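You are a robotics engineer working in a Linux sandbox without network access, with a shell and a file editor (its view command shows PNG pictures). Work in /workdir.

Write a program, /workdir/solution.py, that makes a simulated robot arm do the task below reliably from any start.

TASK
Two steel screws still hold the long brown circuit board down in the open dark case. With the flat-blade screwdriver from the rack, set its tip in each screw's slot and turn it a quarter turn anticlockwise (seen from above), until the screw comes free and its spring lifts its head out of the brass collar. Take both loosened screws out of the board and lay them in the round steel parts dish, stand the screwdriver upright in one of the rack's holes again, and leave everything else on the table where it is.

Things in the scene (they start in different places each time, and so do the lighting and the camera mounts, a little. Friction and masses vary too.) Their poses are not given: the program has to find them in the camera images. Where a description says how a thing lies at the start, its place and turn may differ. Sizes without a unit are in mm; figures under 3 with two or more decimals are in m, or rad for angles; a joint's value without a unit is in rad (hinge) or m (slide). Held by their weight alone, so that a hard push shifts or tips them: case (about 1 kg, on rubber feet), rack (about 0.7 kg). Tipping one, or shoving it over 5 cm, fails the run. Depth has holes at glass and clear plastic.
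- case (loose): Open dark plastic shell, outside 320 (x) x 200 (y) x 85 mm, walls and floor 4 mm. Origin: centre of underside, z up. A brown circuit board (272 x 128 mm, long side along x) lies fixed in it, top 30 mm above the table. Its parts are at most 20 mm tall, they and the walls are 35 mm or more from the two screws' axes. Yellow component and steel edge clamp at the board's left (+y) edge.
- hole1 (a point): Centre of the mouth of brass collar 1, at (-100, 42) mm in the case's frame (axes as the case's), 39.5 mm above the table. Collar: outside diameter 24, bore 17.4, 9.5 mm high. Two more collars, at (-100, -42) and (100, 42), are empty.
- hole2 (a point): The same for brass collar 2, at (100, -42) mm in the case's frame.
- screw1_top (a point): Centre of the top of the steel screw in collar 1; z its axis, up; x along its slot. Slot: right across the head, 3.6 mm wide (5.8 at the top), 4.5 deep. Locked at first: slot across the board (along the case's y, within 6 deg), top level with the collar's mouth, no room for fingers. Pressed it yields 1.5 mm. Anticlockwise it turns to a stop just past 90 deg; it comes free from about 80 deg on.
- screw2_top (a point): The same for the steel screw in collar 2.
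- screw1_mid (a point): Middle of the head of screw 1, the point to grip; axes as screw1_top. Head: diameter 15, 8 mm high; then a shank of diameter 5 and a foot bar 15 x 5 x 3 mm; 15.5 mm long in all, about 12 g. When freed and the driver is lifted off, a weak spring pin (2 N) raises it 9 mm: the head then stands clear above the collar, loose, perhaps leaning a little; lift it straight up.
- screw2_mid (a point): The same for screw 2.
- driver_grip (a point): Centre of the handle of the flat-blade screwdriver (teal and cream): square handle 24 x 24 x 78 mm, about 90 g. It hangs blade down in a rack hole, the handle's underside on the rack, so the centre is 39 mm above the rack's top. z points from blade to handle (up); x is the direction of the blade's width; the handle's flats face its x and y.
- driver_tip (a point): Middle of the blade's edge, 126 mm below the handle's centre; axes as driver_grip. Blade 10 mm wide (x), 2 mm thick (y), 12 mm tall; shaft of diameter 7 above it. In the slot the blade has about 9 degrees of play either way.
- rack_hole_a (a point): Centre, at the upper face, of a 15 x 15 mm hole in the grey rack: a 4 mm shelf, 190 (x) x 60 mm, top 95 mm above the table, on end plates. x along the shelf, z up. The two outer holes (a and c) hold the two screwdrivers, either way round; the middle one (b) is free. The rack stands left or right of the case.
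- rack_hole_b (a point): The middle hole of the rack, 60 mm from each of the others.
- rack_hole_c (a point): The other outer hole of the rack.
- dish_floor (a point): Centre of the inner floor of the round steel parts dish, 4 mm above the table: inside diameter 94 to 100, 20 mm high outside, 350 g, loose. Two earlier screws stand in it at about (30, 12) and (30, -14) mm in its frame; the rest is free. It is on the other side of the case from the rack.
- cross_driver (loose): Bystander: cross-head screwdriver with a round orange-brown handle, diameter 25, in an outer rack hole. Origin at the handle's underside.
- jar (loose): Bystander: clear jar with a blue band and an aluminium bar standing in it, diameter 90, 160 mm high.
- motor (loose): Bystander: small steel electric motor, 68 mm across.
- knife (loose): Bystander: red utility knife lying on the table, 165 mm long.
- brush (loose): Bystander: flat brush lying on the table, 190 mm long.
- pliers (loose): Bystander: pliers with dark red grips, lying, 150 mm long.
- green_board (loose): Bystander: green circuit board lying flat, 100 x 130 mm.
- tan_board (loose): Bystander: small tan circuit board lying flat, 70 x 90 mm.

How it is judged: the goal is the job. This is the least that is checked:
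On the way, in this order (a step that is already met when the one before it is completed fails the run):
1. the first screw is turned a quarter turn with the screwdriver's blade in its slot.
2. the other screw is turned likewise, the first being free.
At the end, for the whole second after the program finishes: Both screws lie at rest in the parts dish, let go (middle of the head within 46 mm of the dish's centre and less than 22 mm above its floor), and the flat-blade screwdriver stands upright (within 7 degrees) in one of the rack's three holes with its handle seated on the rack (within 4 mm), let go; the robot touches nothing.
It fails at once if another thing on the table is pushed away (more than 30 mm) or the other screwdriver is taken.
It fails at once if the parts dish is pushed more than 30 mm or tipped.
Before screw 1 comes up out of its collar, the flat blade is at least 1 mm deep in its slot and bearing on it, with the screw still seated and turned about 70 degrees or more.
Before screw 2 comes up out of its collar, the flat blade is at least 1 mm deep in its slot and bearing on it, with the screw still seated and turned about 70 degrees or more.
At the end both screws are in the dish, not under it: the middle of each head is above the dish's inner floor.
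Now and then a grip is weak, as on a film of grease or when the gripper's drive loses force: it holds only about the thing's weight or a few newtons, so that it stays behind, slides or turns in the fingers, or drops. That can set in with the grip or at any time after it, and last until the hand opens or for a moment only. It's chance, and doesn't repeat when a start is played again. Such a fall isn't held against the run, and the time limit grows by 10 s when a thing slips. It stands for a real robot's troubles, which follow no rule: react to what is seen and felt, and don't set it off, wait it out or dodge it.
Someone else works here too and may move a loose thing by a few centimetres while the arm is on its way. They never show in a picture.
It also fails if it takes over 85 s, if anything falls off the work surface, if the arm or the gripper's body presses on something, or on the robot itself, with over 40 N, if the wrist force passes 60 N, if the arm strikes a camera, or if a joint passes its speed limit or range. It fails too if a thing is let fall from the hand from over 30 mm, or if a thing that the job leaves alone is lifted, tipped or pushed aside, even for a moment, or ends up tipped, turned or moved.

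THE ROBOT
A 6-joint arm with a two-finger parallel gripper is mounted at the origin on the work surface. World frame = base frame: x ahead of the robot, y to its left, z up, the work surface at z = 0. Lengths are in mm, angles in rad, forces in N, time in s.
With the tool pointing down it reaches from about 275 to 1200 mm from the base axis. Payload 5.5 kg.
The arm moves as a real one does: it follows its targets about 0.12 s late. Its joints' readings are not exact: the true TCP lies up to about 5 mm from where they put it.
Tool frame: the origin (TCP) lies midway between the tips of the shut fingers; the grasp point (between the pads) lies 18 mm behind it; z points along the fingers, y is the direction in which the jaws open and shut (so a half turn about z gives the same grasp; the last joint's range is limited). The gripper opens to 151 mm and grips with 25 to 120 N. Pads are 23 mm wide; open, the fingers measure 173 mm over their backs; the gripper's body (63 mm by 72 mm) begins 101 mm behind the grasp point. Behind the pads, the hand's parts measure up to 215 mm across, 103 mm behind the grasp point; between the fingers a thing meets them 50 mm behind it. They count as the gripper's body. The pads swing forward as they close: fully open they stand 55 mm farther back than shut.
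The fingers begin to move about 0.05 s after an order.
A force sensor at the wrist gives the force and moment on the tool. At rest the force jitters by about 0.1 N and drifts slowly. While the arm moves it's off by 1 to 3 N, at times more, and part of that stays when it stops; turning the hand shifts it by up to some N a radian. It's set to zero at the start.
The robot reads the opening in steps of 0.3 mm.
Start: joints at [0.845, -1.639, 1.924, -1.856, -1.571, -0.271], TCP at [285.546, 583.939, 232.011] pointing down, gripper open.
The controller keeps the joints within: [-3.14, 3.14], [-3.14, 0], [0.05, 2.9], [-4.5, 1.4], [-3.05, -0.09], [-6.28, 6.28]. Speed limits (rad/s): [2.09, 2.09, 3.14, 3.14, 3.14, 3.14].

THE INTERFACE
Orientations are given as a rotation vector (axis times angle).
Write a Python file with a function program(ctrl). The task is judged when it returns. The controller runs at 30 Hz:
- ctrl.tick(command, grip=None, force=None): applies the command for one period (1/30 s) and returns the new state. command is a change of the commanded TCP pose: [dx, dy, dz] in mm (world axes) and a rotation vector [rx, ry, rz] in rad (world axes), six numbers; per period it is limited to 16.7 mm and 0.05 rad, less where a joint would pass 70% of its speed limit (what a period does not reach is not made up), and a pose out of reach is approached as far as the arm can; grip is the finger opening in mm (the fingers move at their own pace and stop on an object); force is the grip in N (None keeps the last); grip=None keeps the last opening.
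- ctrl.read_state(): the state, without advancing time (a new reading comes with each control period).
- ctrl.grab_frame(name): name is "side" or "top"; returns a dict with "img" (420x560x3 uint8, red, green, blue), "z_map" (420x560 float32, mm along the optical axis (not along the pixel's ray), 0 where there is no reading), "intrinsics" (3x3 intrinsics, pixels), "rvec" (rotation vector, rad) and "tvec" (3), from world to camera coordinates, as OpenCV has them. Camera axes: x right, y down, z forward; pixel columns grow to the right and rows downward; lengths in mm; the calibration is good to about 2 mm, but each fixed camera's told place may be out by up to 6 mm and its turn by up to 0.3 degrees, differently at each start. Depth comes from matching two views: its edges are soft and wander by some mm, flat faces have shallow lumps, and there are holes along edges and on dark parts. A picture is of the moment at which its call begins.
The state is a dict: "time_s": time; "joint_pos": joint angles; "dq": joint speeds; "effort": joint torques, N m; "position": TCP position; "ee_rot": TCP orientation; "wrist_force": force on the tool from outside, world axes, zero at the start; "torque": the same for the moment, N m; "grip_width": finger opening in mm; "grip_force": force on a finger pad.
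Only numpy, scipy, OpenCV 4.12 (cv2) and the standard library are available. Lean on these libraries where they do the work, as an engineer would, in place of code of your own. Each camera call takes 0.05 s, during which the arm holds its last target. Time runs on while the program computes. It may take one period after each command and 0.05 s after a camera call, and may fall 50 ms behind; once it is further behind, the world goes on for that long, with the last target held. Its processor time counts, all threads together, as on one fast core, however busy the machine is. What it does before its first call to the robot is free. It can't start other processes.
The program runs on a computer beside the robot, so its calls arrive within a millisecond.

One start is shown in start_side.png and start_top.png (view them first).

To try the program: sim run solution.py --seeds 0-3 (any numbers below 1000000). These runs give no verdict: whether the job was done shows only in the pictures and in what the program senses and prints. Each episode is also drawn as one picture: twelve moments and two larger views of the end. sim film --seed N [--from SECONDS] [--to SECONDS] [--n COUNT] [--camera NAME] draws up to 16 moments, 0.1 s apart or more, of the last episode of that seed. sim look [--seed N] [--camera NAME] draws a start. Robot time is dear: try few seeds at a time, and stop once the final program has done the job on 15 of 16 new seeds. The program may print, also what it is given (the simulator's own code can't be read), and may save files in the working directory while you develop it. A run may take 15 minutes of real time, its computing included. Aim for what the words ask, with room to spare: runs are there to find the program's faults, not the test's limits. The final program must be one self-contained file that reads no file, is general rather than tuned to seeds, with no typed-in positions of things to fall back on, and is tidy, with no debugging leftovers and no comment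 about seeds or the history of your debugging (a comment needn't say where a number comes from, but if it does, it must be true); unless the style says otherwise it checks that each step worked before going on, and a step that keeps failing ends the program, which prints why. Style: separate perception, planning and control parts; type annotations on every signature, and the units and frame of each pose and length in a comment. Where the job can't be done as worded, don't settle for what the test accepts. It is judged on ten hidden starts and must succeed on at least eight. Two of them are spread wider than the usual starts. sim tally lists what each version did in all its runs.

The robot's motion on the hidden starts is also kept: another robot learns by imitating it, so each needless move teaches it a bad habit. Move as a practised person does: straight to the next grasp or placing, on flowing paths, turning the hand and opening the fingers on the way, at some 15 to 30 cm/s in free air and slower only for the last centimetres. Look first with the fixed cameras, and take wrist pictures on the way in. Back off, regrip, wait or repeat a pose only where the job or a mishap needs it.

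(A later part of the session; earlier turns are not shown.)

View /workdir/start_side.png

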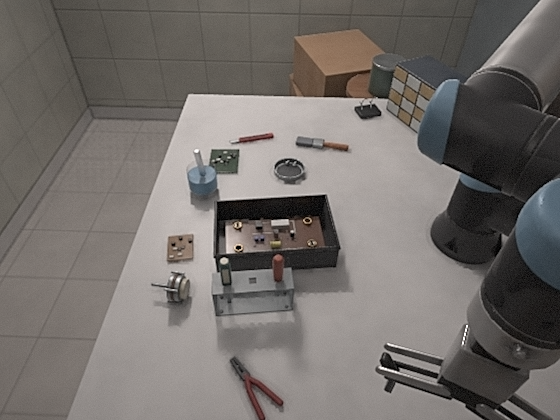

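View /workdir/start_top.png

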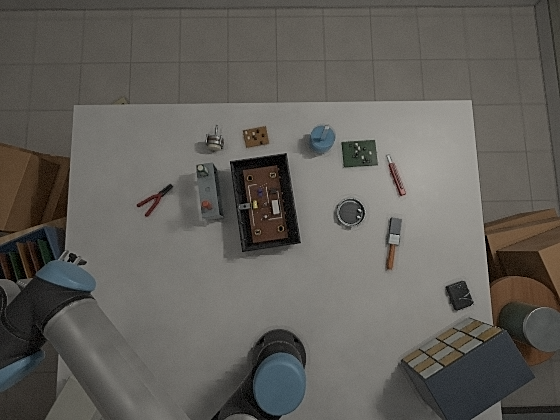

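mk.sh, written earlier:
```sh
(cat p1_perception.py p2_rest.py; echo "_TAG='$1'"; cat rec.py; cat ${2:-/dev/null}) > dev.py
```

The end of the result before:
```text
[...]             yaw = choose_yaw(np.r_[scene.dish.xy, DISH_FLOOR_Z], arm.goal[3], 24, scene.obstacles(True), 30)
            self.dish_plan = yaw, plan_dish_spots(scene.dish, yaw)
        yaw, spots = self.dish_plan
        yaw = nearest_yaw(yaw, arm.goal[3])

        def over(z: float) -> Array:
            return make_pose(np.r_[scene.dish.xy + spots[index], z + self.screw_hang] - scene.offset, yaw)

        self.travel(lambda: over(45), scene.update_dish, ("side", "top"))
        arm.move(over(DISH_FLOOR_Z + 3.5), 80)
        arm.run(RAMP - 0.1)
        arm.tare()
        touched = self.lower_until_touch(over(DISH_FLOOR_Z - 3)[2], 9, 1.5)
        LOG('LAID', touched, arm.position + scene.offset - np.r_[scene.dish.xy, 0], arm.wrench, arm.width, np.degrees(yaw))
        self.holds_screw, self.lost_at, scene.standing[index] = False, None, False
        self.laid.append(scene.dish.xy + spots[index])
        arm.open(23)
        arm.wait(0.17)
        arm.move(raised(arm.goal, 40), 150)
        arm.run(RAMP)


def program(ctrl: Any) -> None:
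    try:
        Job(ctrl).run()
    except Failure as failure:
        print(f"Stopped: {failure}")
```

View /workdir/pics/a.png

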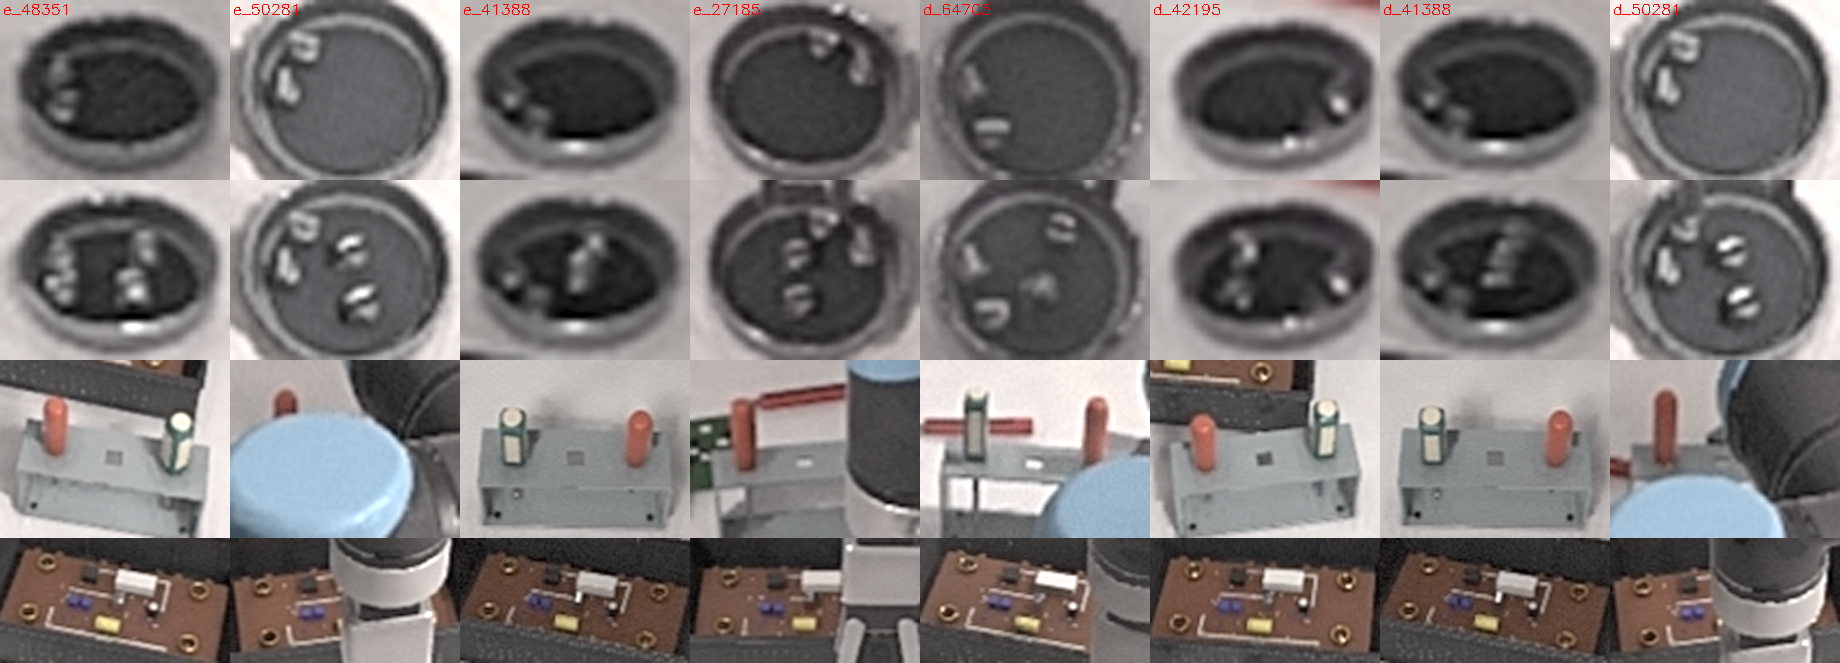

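```bash
cd /workdir && cat -n p1_perception.py
```

```bash
cd /workdir && sed -n 1,480p p2_rest.py | cat -n
```

```bash
cd /workdir && cat -n p2_rest.py | sed -n '481,$p'; cat mk.sh rec.py; sim tally
```

```text
     1	"""Free two quarter-turn screws with a screwdriver and lay them in the parts dish.
     2	
     3	Units: mm, rad, s, N and N m throughout.
     4	
     5	Frames (all with z up from the table):
     6	  robot  the base frame as the joint readings give it; the arm is commanded in it.
     7	  seen   the base frame as the levelled side camera gives it; things are located in it.
     8	The two differ by some mm. The difference is measured by looking at the hand itself,
     9	and the last millimetre is found by touch.
    10	"""
    11	from __future__ import annotations
    12	
    13	from dataclasses import dataclass
    14	from typing import Any, Callable
    15	
    16	import cv2
    17	import numpy as np
    18	from scipy import ndimage
    19	from scipy.spatial.transform import Rotation
    20	
    21	Array = np.ndarray
    22	DOWN = np.array([0.0, 0.0, -1.0])
    23	
    24	# Sizes in mm. Names ending in _Z are heights above the table.
    25	CASE_SIZE = (320.0, 200.0)
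    26	WALL_Z = 85.0
    27	BOARD_SIZE = (272.0, 128.0)
    28	BOARD_Z = 30.0
    29	COLLAR_Z = 39.5
    30	COLLARS = np.array([[-100.0, 42.0], [100.0, -42.0],      # case frame: screws 1 and 2,
    31	                    [-100.0, -42.0], [100.0, 42.0]])     # then the two empty collars
    32	SHELF_SIZE = (190.0, 60.0)
    33	SHELF_Z = 95.0
    34	HOLE_PITCH = 60.0
    35	HANDLE_HALF_WIDTH = 12.0
    36	HANDLE_LENGTH = 78.0
    37	HANDLE_Z = 134.0              # handle's centre while the driver hangs in the rack
    38	HANDLE_TOP_Z = 173.0
    39	HANDLE_TO_TIP = 126.0
    40	PANEL_SIZE = (16.0, 52.0)     # cream panel in the middle of each flat of the handle
    41	DISH_FLOOR_Z = 4.0
    42	DISH_RADIUS = 50.0
    43	DISH_SCREWS = np.array([[30.0, 12.0], [30.0, -14.0]])    # dish frame: the two earlier screws
    44	SCREW_LENGTH = 15.5
    45	SCREW_TOP_Z = 48.5            # top of a freed screw
    46	JAR_Z = 160.0
    47	WRIST_RADIUS = 44.5           # the wrist is a cylinder on the tool's axis
    48	WRIST_BAND = 331.0            # TCP to the upper edge of the wrist's bright band
    49	
    50	
    51	class Failure(Exception):
    52	    """A step that kept failing; it ends the program."""
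    53	
    54	
    55	class Mishap(Exception):
    56	    """A step that went wrong and is worth another try."""
    57	
    58	
    59	def turn2(angle: float) -> Array:
    60	    """2 x 2 matrix of a turn by `angle` (rad) about z."""
    61	    c, s = np.cos(angle), np.sin(angle)
    62	    return np.array([[c, -s], [s, c]])
    63	
    64	
    65	def heading(angle: float) -> Array:
    66	    """Level unit vector (3) at `angle` (rad) from x."""
    67	    return np.array([np.cos(angle), np.sin(angle), 0.0])
    68	
    69	
    70	def norm(vector: Array) -> float:
    71	    return float(np.linalg.norm(vector))
    72	
    73	
    74	@dataclass
    75	class Place:
    76	    """Pose of a thing on the table: xy (mm, seen frame) and yaw (rad)."""
    77	    xy: Array
    78	    yaw: float
    79	
    80	    def point(self, local: Array) -> Array:
    81	        """Own-frame xy (mm) to seen-frame xy (mm)."""
    82	        return self.xy + np.asarray(local) @ turn2(self.yaw).T
    83	
    84	    def outside(self, xy: Array, size: tuple[float, float]) -> Array:
    85	        """How far (mm) seen-frame points lie outside a centred rectangle of `size` (mm)."""
    86	        local = np.abs((xy - self.xy) @ turn2(self.yaw)) - np.array(size) / 2
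    87	        return np.linalg.norm(np.maximum(local, 0), axis=-1) + np.minimum(local.max(-1), 0)
    88	
    89	
    90	# ======================================================================================
    91	# Perception
    92	# ======================================================================================
    93	
    94	PANEL_SCORE = 0.62            # least correlation that counts as the handle's panel
    95	
    96	
    97	class Camera:
    98	    """A fixed camera whose told pose is corrected so that the table comes out at z = 0."""
    99	
   100	    def __init__(self, frame: dict[str, Any]) -> None:
   101	        self.matrix = np.array(frame["intrinsics"], float)
   102	        rotation = Rotation.from_rotvec(np.ravel(frame["rvec"])).as_matrix()
   103	        self.centre = -rotation.T @ np.ravel(frame["tvec"])      # mm, seen frame
   104	        depth = frame["z_map"]
   105	        row, col = np.indices(depth.shape)
   106	        rays = np.dstack([col, row, np.ones_like(col)]) @ np.linalg.inv(self.matrix).T
   107	
   108	        points = (rays[::3, ::3] * depth[::3, ::3, None]).reshape(-1, 3) @ rotation
   109	        table = points[np.abs(points[:, 2] + self.centre[2]) < 20]
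   110	        design = np.c_[table[:, :2], np.ones(len(table))]
   111	        keep = np.ones(len(table), bool)
   112	        for _ in range(5):
   113	            plane = np.linalg.lstsq(design[keep], table[keep, 2], rcond=None)[0]
   114	            residual = table[:, 2] - design @ plane
   115	            keep = np.abs(residual) < 2.5 * residual[keep].std()
   116	        level = Rotation.from_rotvec([-plane[1], plane[0], 0.0]).as_matrix()
   117	        self.rotation = rotation @ level.T                       # seen frame to camera
   118	        self.centre[2] = -plane[2]
   119	        self.rays = (rays @ self.rotation).astype(np.float32)    # per mm of depth
   120	
   121	    def project(self, points: Array) -> Array:
   122	        """Pixels (column, row) of seen-frame points (mm)."""
   123	        image = (points - self.centre) @ (self.matrix @ self.rotation).T
   124	        return image[..., :2] / image[..., 2:]
   125	
   126	    def meet(self, point: Array, origin: Array, normal: Array) -> Array:
   127	        """Where the line of sight through `point` meets a plane (all mm, seen frame)."""
   128	        ray = point - self.centre
   129	        return self.centre + ray * ((origin - self.centre) @ normal) / (ray @ normal)
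   130	
   131	
   132	class View:
   133	    """One picture: colour, and each pixel's height (mm; NaN where there is no depth)."""
   134	
   135	    def __init__(self, camera: Camera, frame: dict[str, Any]) -> None:
   136	        self.camera = camera
   137	        self.colour = frame["img"].astype(np.float32)
   138	        self.depth = np.where(frame["z_map"] > 0, frame["z_map"], np.nan).astype(np.float32)
   139	        self.height = self.depth * camera.rays[..., 2] + np.float32(camera.centre[2])
   140	
   141	    def points(self, mask: Array) -> Array:
   142	        """Seen-frame points (mm) of the masked pixels."""
   143	        return self.camera.rays[mask] * self.depth[mask][:, None] + self.camera.centre
   144	
   145	    def sample(self, image: Array, points: Array) -> Array:
   146	        """Values of `image` where a 2-D array of seen-frame points (mm) appears."""
   147	        pixels = self.camera.project(points).astype(np.float32)
   148	        return cv2.remap(image, pixels, None, cv2.INTER_LINEAR)
   149	
   150	    def rectify(self, image: Array, centre: Array, right: Array, down: Array,
   151	                size: Array, step: float) -> Array:
   152	        """`image` resampled at `step` mm on a rectangle of `size` mm in the seen frame."""
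   153	        count = cells(size, step)
   154	        corner = centre - step / 2 * ((count[0] - 1) * right + (count[1] - 1) * down)
   155	        plane = np.column_stack([right * step, down * step, corner - self.camera.centre])
   156	        warp = self.camera.matrix @ self.camera.rotation @ plane
   157	        return cv2.warpPerspective(image, warp, count,
   158	                                   flags=cv2.INTER_LINEAR | cv2.WARP_INVERSE_MAP)
   159	
   160	    def plan_view(self, image: Array, place: Place, z: float, size: Array, step: float) -> Array:
   161	        """`image` rectified on the level plane at height `z` (mm), in `place`'s axes."""
   162	        return self.rectify(image, np.r_[place.xy, z], heading(place.yaw),
   163	                            heading(place.yaw + np.pi / 2), size, step)
   164	
   165	
   166	def cells(size: Array, step: float) -> tuple[int, int]:
   167	    """Columns and rows of a grid of `step` mm that covers `size` mm."""
   168	    return int(size[0] / step) + 1, int(size[1] / step) + 1
   169	
   170	
   171	def grid(size: Array, step: float) -> tuple[Array, Array]:
   172	    """x and y (mm) of that grid's cells, measured from its centre."""
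   173	    x, y = ((np.arange(n) - (n - 1) / 2) * step for n in cells(size, step))
   174	    return tuple(np.meshgrid(x, y))
   175	
   176	
   177	def correlate(image: Array, template: Array) -> Array:
   178	    return cv2.matchTemplate(image.astype(np.float32), template.astype(np.float32), cv2.TM_CCORR)
   179	
   180	
   181	def peak(score: Array) -> tuple[Array, float]:
   182	    """Sub-cell place of the maximum (cells from the centre, last axis first) and its value."""
   183	    index = np.unravel_index(np.argmax(score), score.shape)
   184	    offset = np.array(index) - (np.array(score.shape) - 1) / 2
   185	    for axis, i in enumerate(index):
   186	        if 0 < i < score.shape[axis] - 1:
   187	            a, b, c = score[index[:axis] + (slice(i - 1, i + 2),) + index[axis + 1:]]
   188	            offset[axis] += 0.5 * (a - c) / min(a - 2 * b + c, -1e-9)
   189	    return offset[::-1], float(score[index])
   190	
   191	
   192	def brightness(colour: Array) -> Array:
   193	    """Logarithm of the green channel, in which a contrast does not depend on the lighting."""
   194	    return np.log(colour[..., 1] + 10.0)
   195	
   196	
   197	def is_blue(colour: Array) -> Array:
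   198	    return colour[..., 2] > 1.35 * colour[..., 0] + 8
   199	
   200	
   201	def is_teal(colour: Array) -> Array:
   202	    red, green, blue = np.moveaxis(colour, -1, 0)
   203	    return (green > 1.17 * red + 2) & (blue > 1.05 * red) & (blue < 1.08 * green)
   204	
   205	
   206	def match_slab(view: View, evidence: Array, z: float, size: tuple[float, float],
   207	               near: Place, reach: Array, swing: float) -> tuple[Place, float]:
   208	    """Fit a level rectangle (`size` mm, height `z` mm) within `reach` mm and `swing` rad of `near`.
   209	
   210	    `evidence` is +1 on the slab, -1 where the camera sees past it and 0 where it is hidden.
   211	    The score is the share of the slab and its surroundings that agrees.
   212	    """
   213	    extent = np.array(size) + 32.0
   214	    stages = ((8.0, np.array(reach), np.linspace(-swing, swing, 2 * int(swing / 0.12) + 3)),
   215	              (2.0, np.array([16.0, 16.0]), np.linspace(-0.105, 0.105, 7)))
   216	    for step, span, turns in stages:
   217	        x, y = grid(extent, step)
   218	        template = np.clip(np.minimum(size[0] / 2 - abs(x), size[1] / 2 - abs(y)) / step, -1, 1)
   219	        scores = np.array([
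   220	            correlate(view.plan_view(evidence, Place(near.xy, near.yaw + turn), z,
   221	                                     extent + 2 * span, step), template) for turn in turns])
   222	        offset, score = peak(scores / template.size)
   223	        yaw = near.yaw + offset[2] * (turns[1] - turns[0])
   224	        best_turn = turns[np.argmax(scores.max((1, 2)))]
   225	        near = Place(Place(near.xy, near.yaw + best_turn).point(offset[:2] * step), yaw)
   226	    return near, score
   227	
   228	
   229	def find_rack(view: View, near: Place, reach: Array, swing: float) -> tuple[Place, float]:
   230	    """Pose of the rack from the height of its shelf; arguments as for match_slab."""
   231	    above = view.height - SHELF_Z
   232	    evidence = (np.abs(above) < 7).astype(np.float32) - (above < -7)
   233	    return match_slab(view, evidence, SHELF_Z, SHELF_SIZE, near, reach, swing)
   234	
   235	
   236	def fit_shelf_edges(view: View, rough: Place) -> Place:
   237	    """The rack's pose refined on its shelf's outline, which is sharper in colour than in depth."""
   238	    half, span = (np.array(SHELF_SIZE) / 2).astype(int), 8
   239	    size = 2.0 * (half + span + 2)
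   240	
   241	    def edge_pair(light: Array, clear: Array, distance: int, length: int) -> tuple[float, float]:
   242	        slope = np.clip(np.gradient(light, axis=0), -0.06, 0.06) * clear
   243	        middle = light.shape[1] // 2
   244	        strength = np.abs(ndimage.uniform_filter1d(slope, 25))[:, middle - length:middle + length].mean(1)
   245	        offset, score = peak(strength[2:2 * span + 3] + strength[2 * distance + 2:-2])
   246	        return offset[0], score
   247	
   248	    fits = []
   249	    for turn in np.radians(np.arange(-4.0, 4.1, 1.0)):
   250	        place = Place(rough.xy, rough.yaw + turn)
   251	        light = brightness(view.plan_view(view.colour, place, SHELF_Z, size, 1.0))
   252	        clear = ~(view.plan_view(view.height, place, SHELF_Z, size, 1.0) > SHELF_Z + 12)
   253	        x, x_score = edge_pair(light.T, clear.T, half[0], half[1] - 5)
   254	        y, y_score = edge_pair(light, clear, half[1], half[0] - 5)
   255	        fits.append((x_score + 3 * y_score, Place(place.point([x, y]), place.yaw)))
   256	    return max(fits, key=lambda fit: fit[0])[1]
   257	
   258	
   259	def find_board(view: View, near: Place, reach: Array, swing: float) -> tuple[Place, float]:
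   260	    """Rough pose of the case from its brown board; arguments as for match_slab."""
   261	    brown = view.colour[..., 0] > 1.18 * view.colour[..., 1]
   262	    evidence = (brown & (np.abs(view.height - 33) < 11)).astype(np.float32) - (view.height < 22)
   263	    return match_slab(view, evidence, BOARD_Z, BOARD_SIZE, near, reach, swing)
   264	
   265	
   266	def fit_collars(view: View, rough: Place, collars: Array) -> tuple[Place, int]:
   267	    """Exact pose of the case from the brass rings at `collars` (mm, case frame); how many show."""
   268	    size, span = np.array([36.0, 36.0]), 10.0
   269	    radius = np.hypot(*grid(size, 1.0))
   270	    ring, outer, inner = (np.exp(-0.5 * ((radius - r) / 1.6) ** 2) for r in (10.4, 15.0, 6.5))
   271	    around = outer + 0.7 * inner
   272	    template = ring / ring.sum() - around / around.sum()
   273	    responses = []
   274	    for collar in collars:
   275	        place = Place(rough.point(collar), rough.yaw)
   276	        behind_wall = np.mean(view.plan_view(view.height, place, COLLAR_Z, size - 10, 2.0) > 60) > 0.15
   277	        behind_hand = np.any(view.plan_view(view.height, place, COLLAR_Z, size, 2.0) > WALL_Z + 15)
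   278	        if not (behind_wall or behind_hand):
   279	            patch = brightness(view.plan_view(view.colour, place, COLLAR_Z, size + 2 * span, 1.0))
   280	            patch = np.clip(patch - np.median(patch), -0.5, 0.5)
   281	            responses.append((collar, correlate(patch, template)))
   282	    if not responses:
   283	        return rough, 0
   284	    step = np.radians(0.5)
   285	    turns = step * np.arange(-6, 7) if len(responses) > 1 else np.zeros(1)
   286	    scores = np.array([np.mean([ndimage.shift(response, (collar - turn2(turn) @ collar)[::-1], order=1)
   287	                                for collar, response in responses], 0) for turn in turns])
   288	    offset, score = peak(scores)
   289	    return Place(rough.point(offset[:2]), rough.yaw + offset[2] * step), len(responses) if score > 0.08 else 0
   290	
   291	
   292	def find_dish(view: View, near: Array, reach: Array, case: Place, rack: Place) -> tuple[Array, float]:
   293	    """Centre (mm, seen frame) and score of a dark disc with a raised rim within `reach` of `near`."""
   294	    step, size = 4.0, np.array([136.0, 136.0])
   295	    radius = np.hypot(*grid(size, step))
   296	    floor, rim, table = radius < 42, abs(radius - DISH_RADIUS) < 4, abs(radius - 63) < 5
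   297	    area = (Place(near, 0.0), 14.0, size + 2 * np.array(reach), step)
   298	    colour, height = view.plan_view(view.colour, *area), view.plan_view(view.height, *area)
   299	    light = np.log(colour.max(-1) + 10)
   300	    hidden = (np.abs(height - 8) > 20) | (light < np.log(10.5)) | is_blue(colour)
   301	    shown = ~hidden & np.isfinite(height)
   302	
   303	    def mean(image: Array, zone: Array) -> Array:
   304	        return correlate(np.where(shown, image, 0), zone) / np.maximum(correlate(shown, zone), 1)
   305	
   306	    dark = mean(light, table) - mean(light, floor)
   307	    raised = (mean(height, rim) - np.maximum(mean(height, table), mean(height, floor) - 3)) / 10
   308	    unknown = correlate(0.75 * hidden + 0.25 * ~shown, radius < 55) / np.sum(radius < 55)
   309	    share = np.clip(1.4 - 2 * unknown, 0, 1)
   310	    xy = near + np.dstack(grid(2 * np.array(reach), step))
   311	    free = (case.outside(xy, CASE_SIZE) > 35) & (rack.outside(xy, SHELF_SIZE) > 35)
   312	    offset, score = peak(np.sqrt(np.clip(dark, 0, 1.5) * np.clip(raised, 0, 1.2)) * share * free)
   313	    return near + offset * step, score
   314	
   315	
   316	def find_dish_yaw(view: View, centre: Array) -> float:
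   317	    """Yaw (rad) of the dish at `centre` (mm, seen frame), from the two screws that stand in it."""
   318	    yaws = np.linspace(-np.pi, np.pi, 72, endpoint=False)
   319	    spots = DISH_SCREWS[:, None] + np.dstack(grid((8, 8), 2.0)).reshape(-1, 2)
   320	    xy = np.array([Place(centre, yaw).point(spots.reshape(-1, 2)) for yaw in yaws])
   321	    points = np.dstack([xy, np.full(xy.shape[:2], 15.0)])
   322	    light = brightness(view.sample(view.colour, points)).mean(1)
   323	    height = np.nan_to_num(view.sample(view.height, points), nan=DISH_FLOOR_Z).mean(1)
   324	    return float(yaws[np.argmax(light + height / 15)])
   325	
   326	
   327	def find_flat_hole(view: View, rack: Place) -> float:
   328	    """x (mm, rack frame) of the outer hole that holds the teal handle, not the orange one."""
   329	    def redness(x: float) -> float:
   330	        top = view.plan_view(view.colour, Place(rack.point([x, 0.0]), 0.0), HANDLE_TOP_Z - 3, (14, 14), 2.0)
   331	        return float(top[..., 0].sum() / top[..., 1].sum())
   332	
   333	    return min((-HOLE_PITCH, HOLE_PITCH), key=redness)
   334	
   335	
   336	def match_panel(view: View, centre: Array, axis: Array, normal: Array,
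   337	                reach: tuple[float, float], step: float = 0.5) -> tuple[Array, float]:
   338	    """A seen-frame point (mm) in line of sight with the middle of a cream panel, and a score.
   339	
   340	    The handle is expected at `centre`, with unit `axis` and the flat's unit `normal`;
   341	    `reach` (mm) is searched across and along it, in steps of `step` mm.
   342	    """
   343	    size = np.array(PANEL_SIZE) + [6.0, 12.0]
   344	    x, y = grid(size, step)
   345	    template = np.clip(np.minimum(PANEL_SIZE[0] / 2 - abs(x), PANEL_SIZE[1] / 2 - abs(y)) / 2, -1, 1)
   346	    face, across = centre + HANDLE_HALF_WIDTH * normal, np.cross(normal, axis)
   347	    red, green, _ = cv2.split(view.rectify(view.colour, face, across, axis, size + 2 * np.array(reach), step))
   348	    ends = abs(y) > PANEL_SIZE[1] / 2 + 2
   349	    teal_ends = np.clip(correlate(np.log((green + 5) / (red + 5)), ends / ends.sum()) / 0.04, 0, 1)
   350	    offset, score = peak(cv2.matchTemplate(red, template.astype(np.float32), cv2.TM_CCOEFF_NORMED) * teal_ends)
   351	    return face + step * (offset[0] * across + offset[1] * axis), score
   352	
   353	
   354	def find_upright_handle(view: View, near: Array, yaw: float, reach: float) -> Array | None:
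   355	    """Centre (mm, seen frame) of an upright handle with flats at `yaw` (rad).
   356	
   357	    It is sought up to `reach` mm above and below `near`, and then taken to be as high as `near`.
   358	    """
   359	    normal = heading(yaw) * np.sign(heading(yaw) @ (view.camera.centre - near))
   360	    panel, score = match_panel(view, near, DOWN, normal, (10.0, reach))
   361	    LOG('panel', score)
   362	    return view.camera.meet(panel, near, DOWN) - HANDLE_HALF_WIDTH * normal if score > PANEL_SCORE else None
   363	
   364	
   365	def shaft_contrast(view: View, centre: Array, axis: Array) -> float:
   366	    """How clearly a thin line shows where the shaft of a handle at `centre` (mm) would lie."""
   367	    aside = np.cross(axis, view.camera.centre - centre)
   368	    points = (centre + np.arange(48.0, 120.0, 2.0)[:, None, None] * axis
   369	              + np.array([-7.0, 0.0, 7.0])[:, None] * aside / norm(aside))
   370	    left, middle, right = brightness(view.sample(view.colour, points)).T
   371	    contrast = np.maximum(middle - np.maximum(left, right), np.minimum(left, right) - middle)
   372	    return float(np.clip(contrast, 0, 0.5).mean())
   373	
   374	
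   375	def find_leaning_handle(view: View, near: Array, yaw: float, lean: float,
   376	                        swing: float) -> tuple[Array, float] | None:
   377	    """Centre (mm, seen frame) and lean of the held handle, last known to be at `near`.
   378	
   379	    The jaws keep it in the upright plane of heading `yaw`, which the camera must see aslant.
   380	    The lean, from straight down towards that heading, is within `swing` of `lean` (all rad).
   381	    """
   382	    ahead, sight = heading(yaw), view.camera.centre - near
   383	
   384	    def axis(angle: float) -> Array:
   385	        return np.sin(angle) * ahead + np.cos(angle) * DOWN
   386	
   387	    def match(angle: float) -> tuple[Array, float]:
   388	        normal = axis(angle + np.pi / 2) * np.sign(axis(angle + np.pi / 2) @ sight)
   389	        panel, score = match_panel(view, near + 20 * axis(angle), axis(angle), normal, (28.0, 60.0), 1.0)
   390	        return view.camera.meet(panel, near, heading(yaw + np.pi / 2)) - HANDLE_HALF_WIDTH * normal, score
   391	
   392	    lean = max(lean + np.arange(-swing, swing + 0.01, 0.05), key=lambda angle: match(angle)[1])
   393	    centre, score = match(lean)
   394	    if score < PANEL_SCORE:
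   395	        return None
   396	    offset, contrast = peak(np.array([shaft_contrast(view, centre, axis(lean + 0.01 * i)) for i in range(-12, 13)]))
   397	    LOG('lean', np.degrees(lean), centre - near, score, offset * 0.573, contrast)
   398	    return centre, float(lean + 0.01 * offset[0] * (contrast > 0.04))
   399	
   400	
   401	def find_tcp(view: View, near: Array) -> Array | None:
   402	    """TCP (mm, seen frame) of the hand pointing down at about `near`, from the wrist above it."""
   403	    points = view.points(np.abs(view.height - near[2] - 327) < 27)[:, :2]
   404	    points = points[np.linalg.norm(points - near[:2], axis=1) < WRIST_RADIUS + 17]
   405	    if len(points) < 250:
   406	        return None
   407	    sight = view.camera.centre[:2] - near[:2]
   408	    axis = near[:2].copy()
   409	    for scale in (6.0, 6.0, 4.0, 2.0, 2.0, 2.0):
   410	        radius = np.linalg.norm(points - axis, axis=1)
   411	        normals, error = (points - axis) / radius[:, None], radius - WRIST_RADIUS
   412	        weight = np.sqrt((normals @ sight > 0.5 * norm(sight)) / (1 + (error / scale) ** 2))
   413	        axis += np.linalg.lstsq(normals * weight[:, None], error * weight, rcond=None)[0]
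   414	
   415	    around, up = grid((80.0, 24.0), 0.5)
   416	    angle = np.arctan2(sight[1], sight[0]) + around / WRIST_RADIUS
   417	    surface = np.dstack([axis[0] + WRIST_RADIUS * np.cos(angle), axis[1] + WRIST_RADIUS * np.sin(angle),
   418	                         near[2] + WRIST_BAND + up])
   419	    colour = view.sample(view.colour, surface)
   420	    if not colour[-1].any(-1).all():
   421	        return None
   422	    offset, _ = peak(-ndimage.gaussian_filter1d(brightness(colour).mean(1), 2, order=1))
   423	    return np.r_[axis, near[2] + 0.5 * offset[0]]
   424	
   425	
   426	def handle_stands_at(view: View, xy: Array, hand_z: float) -> bool:
   427	    """Whether a handle stands on the shelf at `xy`, below the hand at `hand_z` (mm, seen frame)."""
   428	    points = view.points((view.height > SHELF_Z + 11) & (view.height < min(hand_z, HANDLE_TOP_Z + 15) - 8))
   429	    return bool(np.sum(np.linalg.norm(points[:, :2] - xy, axis=1) < 20) >= 15)
   430	
   431	
   432	def warmth_over_collar(view: View, xy: Array) -> float | None:
   433	    """Red over blue where a freed screw's grey head would hide brass and board; None if hidden."""
   434	    place = Place(xy, 0.0)
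   435	    if np.any(view.plan_view(view.height, place, SCREW_TOP_Z, (30, 16), 2.0) > 62):
   436	        return None
   437	    red, _, blue = view.plan_view(view.colour, place, SCREW_TOP_Z + 1, (8, 5), 1.0).mean((0, 1))
   438	    return float(np.log((red + 1) / (blue + 1)))
   439	
   440	
   441	def find_bystanders(view: View, case: Place, rack: Place) -> Array:
   442	    """Points (mm, seen frame) on top of what stands around the case and the rack."""
   443	    jar = ndimage.binary_opening(is_blue(view.colour) & (np.abs(view.height - 70) < 50), np.ones((2, 2)))
   444	    solid = ndimage.binary_opening(np.abs(view.height - 112) < 84, np.ones((2, 2)))
   445	    jar_points = view.points(jar)
   446	    jar_points[:, 2] = JAR_Z                       # its clear wall gives no depth
   447	    points = np.vstack([view.points(solid), jar_points])
   448	    xy = points[:, :2]
   449	    keep = (case.outside(xy, CASE_SIZE) > 12) & (rack.outside(xy, SHELF_SIZE) > 12) & (xy[:, 0] > 280)
   450	    return np.unique(np.round(points[keep] / 8), axis=0) * 8
   451	
   452	
   453	def new_bumps(now: View, before: View, area: Place, area_before: Place, z: float,
   454	              size: Array, step: float) -> Array:
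   455	    """Map (NaN where hidden) of how much something of a screw's size stands out as new.
   456	
   457	    The `size` mm rectangle at height `z` mm round `area` is compared, every `step` mm, with
   458	    that round `area_before` in the earlier view.
   459	    """
   460	    pair = ((now, area), (before, area_before))
   461	    colours = [np.log(view.plan_view(view.colour, place, z, size, step) + 30) for view, place in pair]
   462	    heights = [view.plan_view(view.height, place, z, size, step) for view, place in pair]
   463	
   464	    def blur(image: Array, sigma: float) -> Array:
   465	        return cv2.GaussianBlur(image, (0, 0), sigma / step)
   466	
   467	    change = colours[0] - colours[1]
   468	    contrast = np.abs(change - blur(change, 14)).max(-1)
   469	    rise = np.clip(np.nan_to_num(heights[0] - heights[1]), -3, 12)
   470	    score = np.sqrt(np.clip((blur(contrast, 4) - blur(contrast, 14)) / 0.1, 0, 2)
   471	                    * np.clip((blur(rise, 4) - blur(rise, 14)) / 3, 0, 2))
   472	    return np.where(ndimage.maximum_filter(np.fmax(*heights) > z + 24, 7), np.nan, score)
   473	
   474	
   475	def find_fallen_driver(now: View, before: View, near: Array) -> tuple[Array, Array] | None:
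   476	    """Centre (mm, seen frame) of a handle lying round `near`, and the unit direction to the tip."""
   477	    rise = np.nan_to_num(now.height) - np.nan_to_num(before.height)
   478	    teal = is_teal(now.colour) & (rise > 6) & (np.abs(now.height - 70) < 62)
   479	    teal[teal] = np.linalg.norm(now.points(teal)[:, :2] - near[:2], axis=1) < 350
   480	    crowd = cv2.GaussianBlur(teal.astype(np.float32), (0, 0), 6.0)
   481	    row, col = np.unravel_index(np.argmax(crowd), crowd.shape)
   482	    rows, cols = np.indices(crowd.shape)
   483	    points = now.points(teal & (np.hypot(rows - row, cols - col) < 26))
   484	    if len(points) < 6:
   485	        return None
   486	    centre = points.mean(0) + HANDLE_HALF_WIDTH / 2 * DOWN
   487	
   488	    def match(centre: Array, yaw: float, slope: float) -> tuple[float, float, Array, Array]:
   489	        axis = np.cos(slope) * heading(yaw) - np.sin(slope) * DOWN
   490	        normal = np.cross(axis, heading(yaw + np.pi / 2))
   491	        panel, score = match_panel(now, centre, axis, normal, (16.0, 40.0), 1.0)
   492	        return score, yaw, panel, axis
   493	
   494	    yaws, slope, along = np.radians(np.arange(0, 180, 6)), 0.0, np.linspace(-22, 22, 23)
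   495	    for _ in range(2):
   496	        score, yaw, panel, axis = max((match(centre, yaw, slope) for yaw in yaws), key=lambda fit: fit[0])
   497	        line = panel + along[:, None] * axis
   498	        heights = now.sample(now.height, line[None])[0]
   499	        known = np.isfinite(heights)
   500	        if known.sum() < 8:
   501	            return None
   502	        top = np.array([now.camera.meet(point, -z * DOWN, DOWN) for point, z in zip(line[known], heights[known])])
   503	        slope = float(np.arctan(np.polyfit(top @ heading(yaw), top[:, 2], 1)[0]))
   504	        axis = np.cos(slope) * heading(yaw) - np.sin(slope) * DOWN
   505	        centre = top.mean(0) - HANDLE_HALF_WIDTH * np.cross(axis, heading(yaw + np.pi / 2))
   506	        yaws = yaw + np.radians(np.arange(-6, 7, 2))
   507	
   508	    change = np.abs(cv2.blur(now.colour - before.colour, (2, 2))).max(-1)
   509	    change = cv2.dilate(change - cv2.medianBlur(change.astype(np.uint8), 11), np.ones((3, 3)))
   510	
   511	    def shaft(direction: Array) -> float:
   512	        line = centre + np.arange(50.0, 120.0, 2.0)[:, None] * direction
   513	        return float(np.median(now.sample(change, line[None])))
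   514	
   515	    LOG('FALLEN', score, centre, axis, shaft(axis), shaft(-axis))
   516	    return (centre, max((axis, -axis), key=shaft)) if score > 0.4 else None
   517	
   518
```

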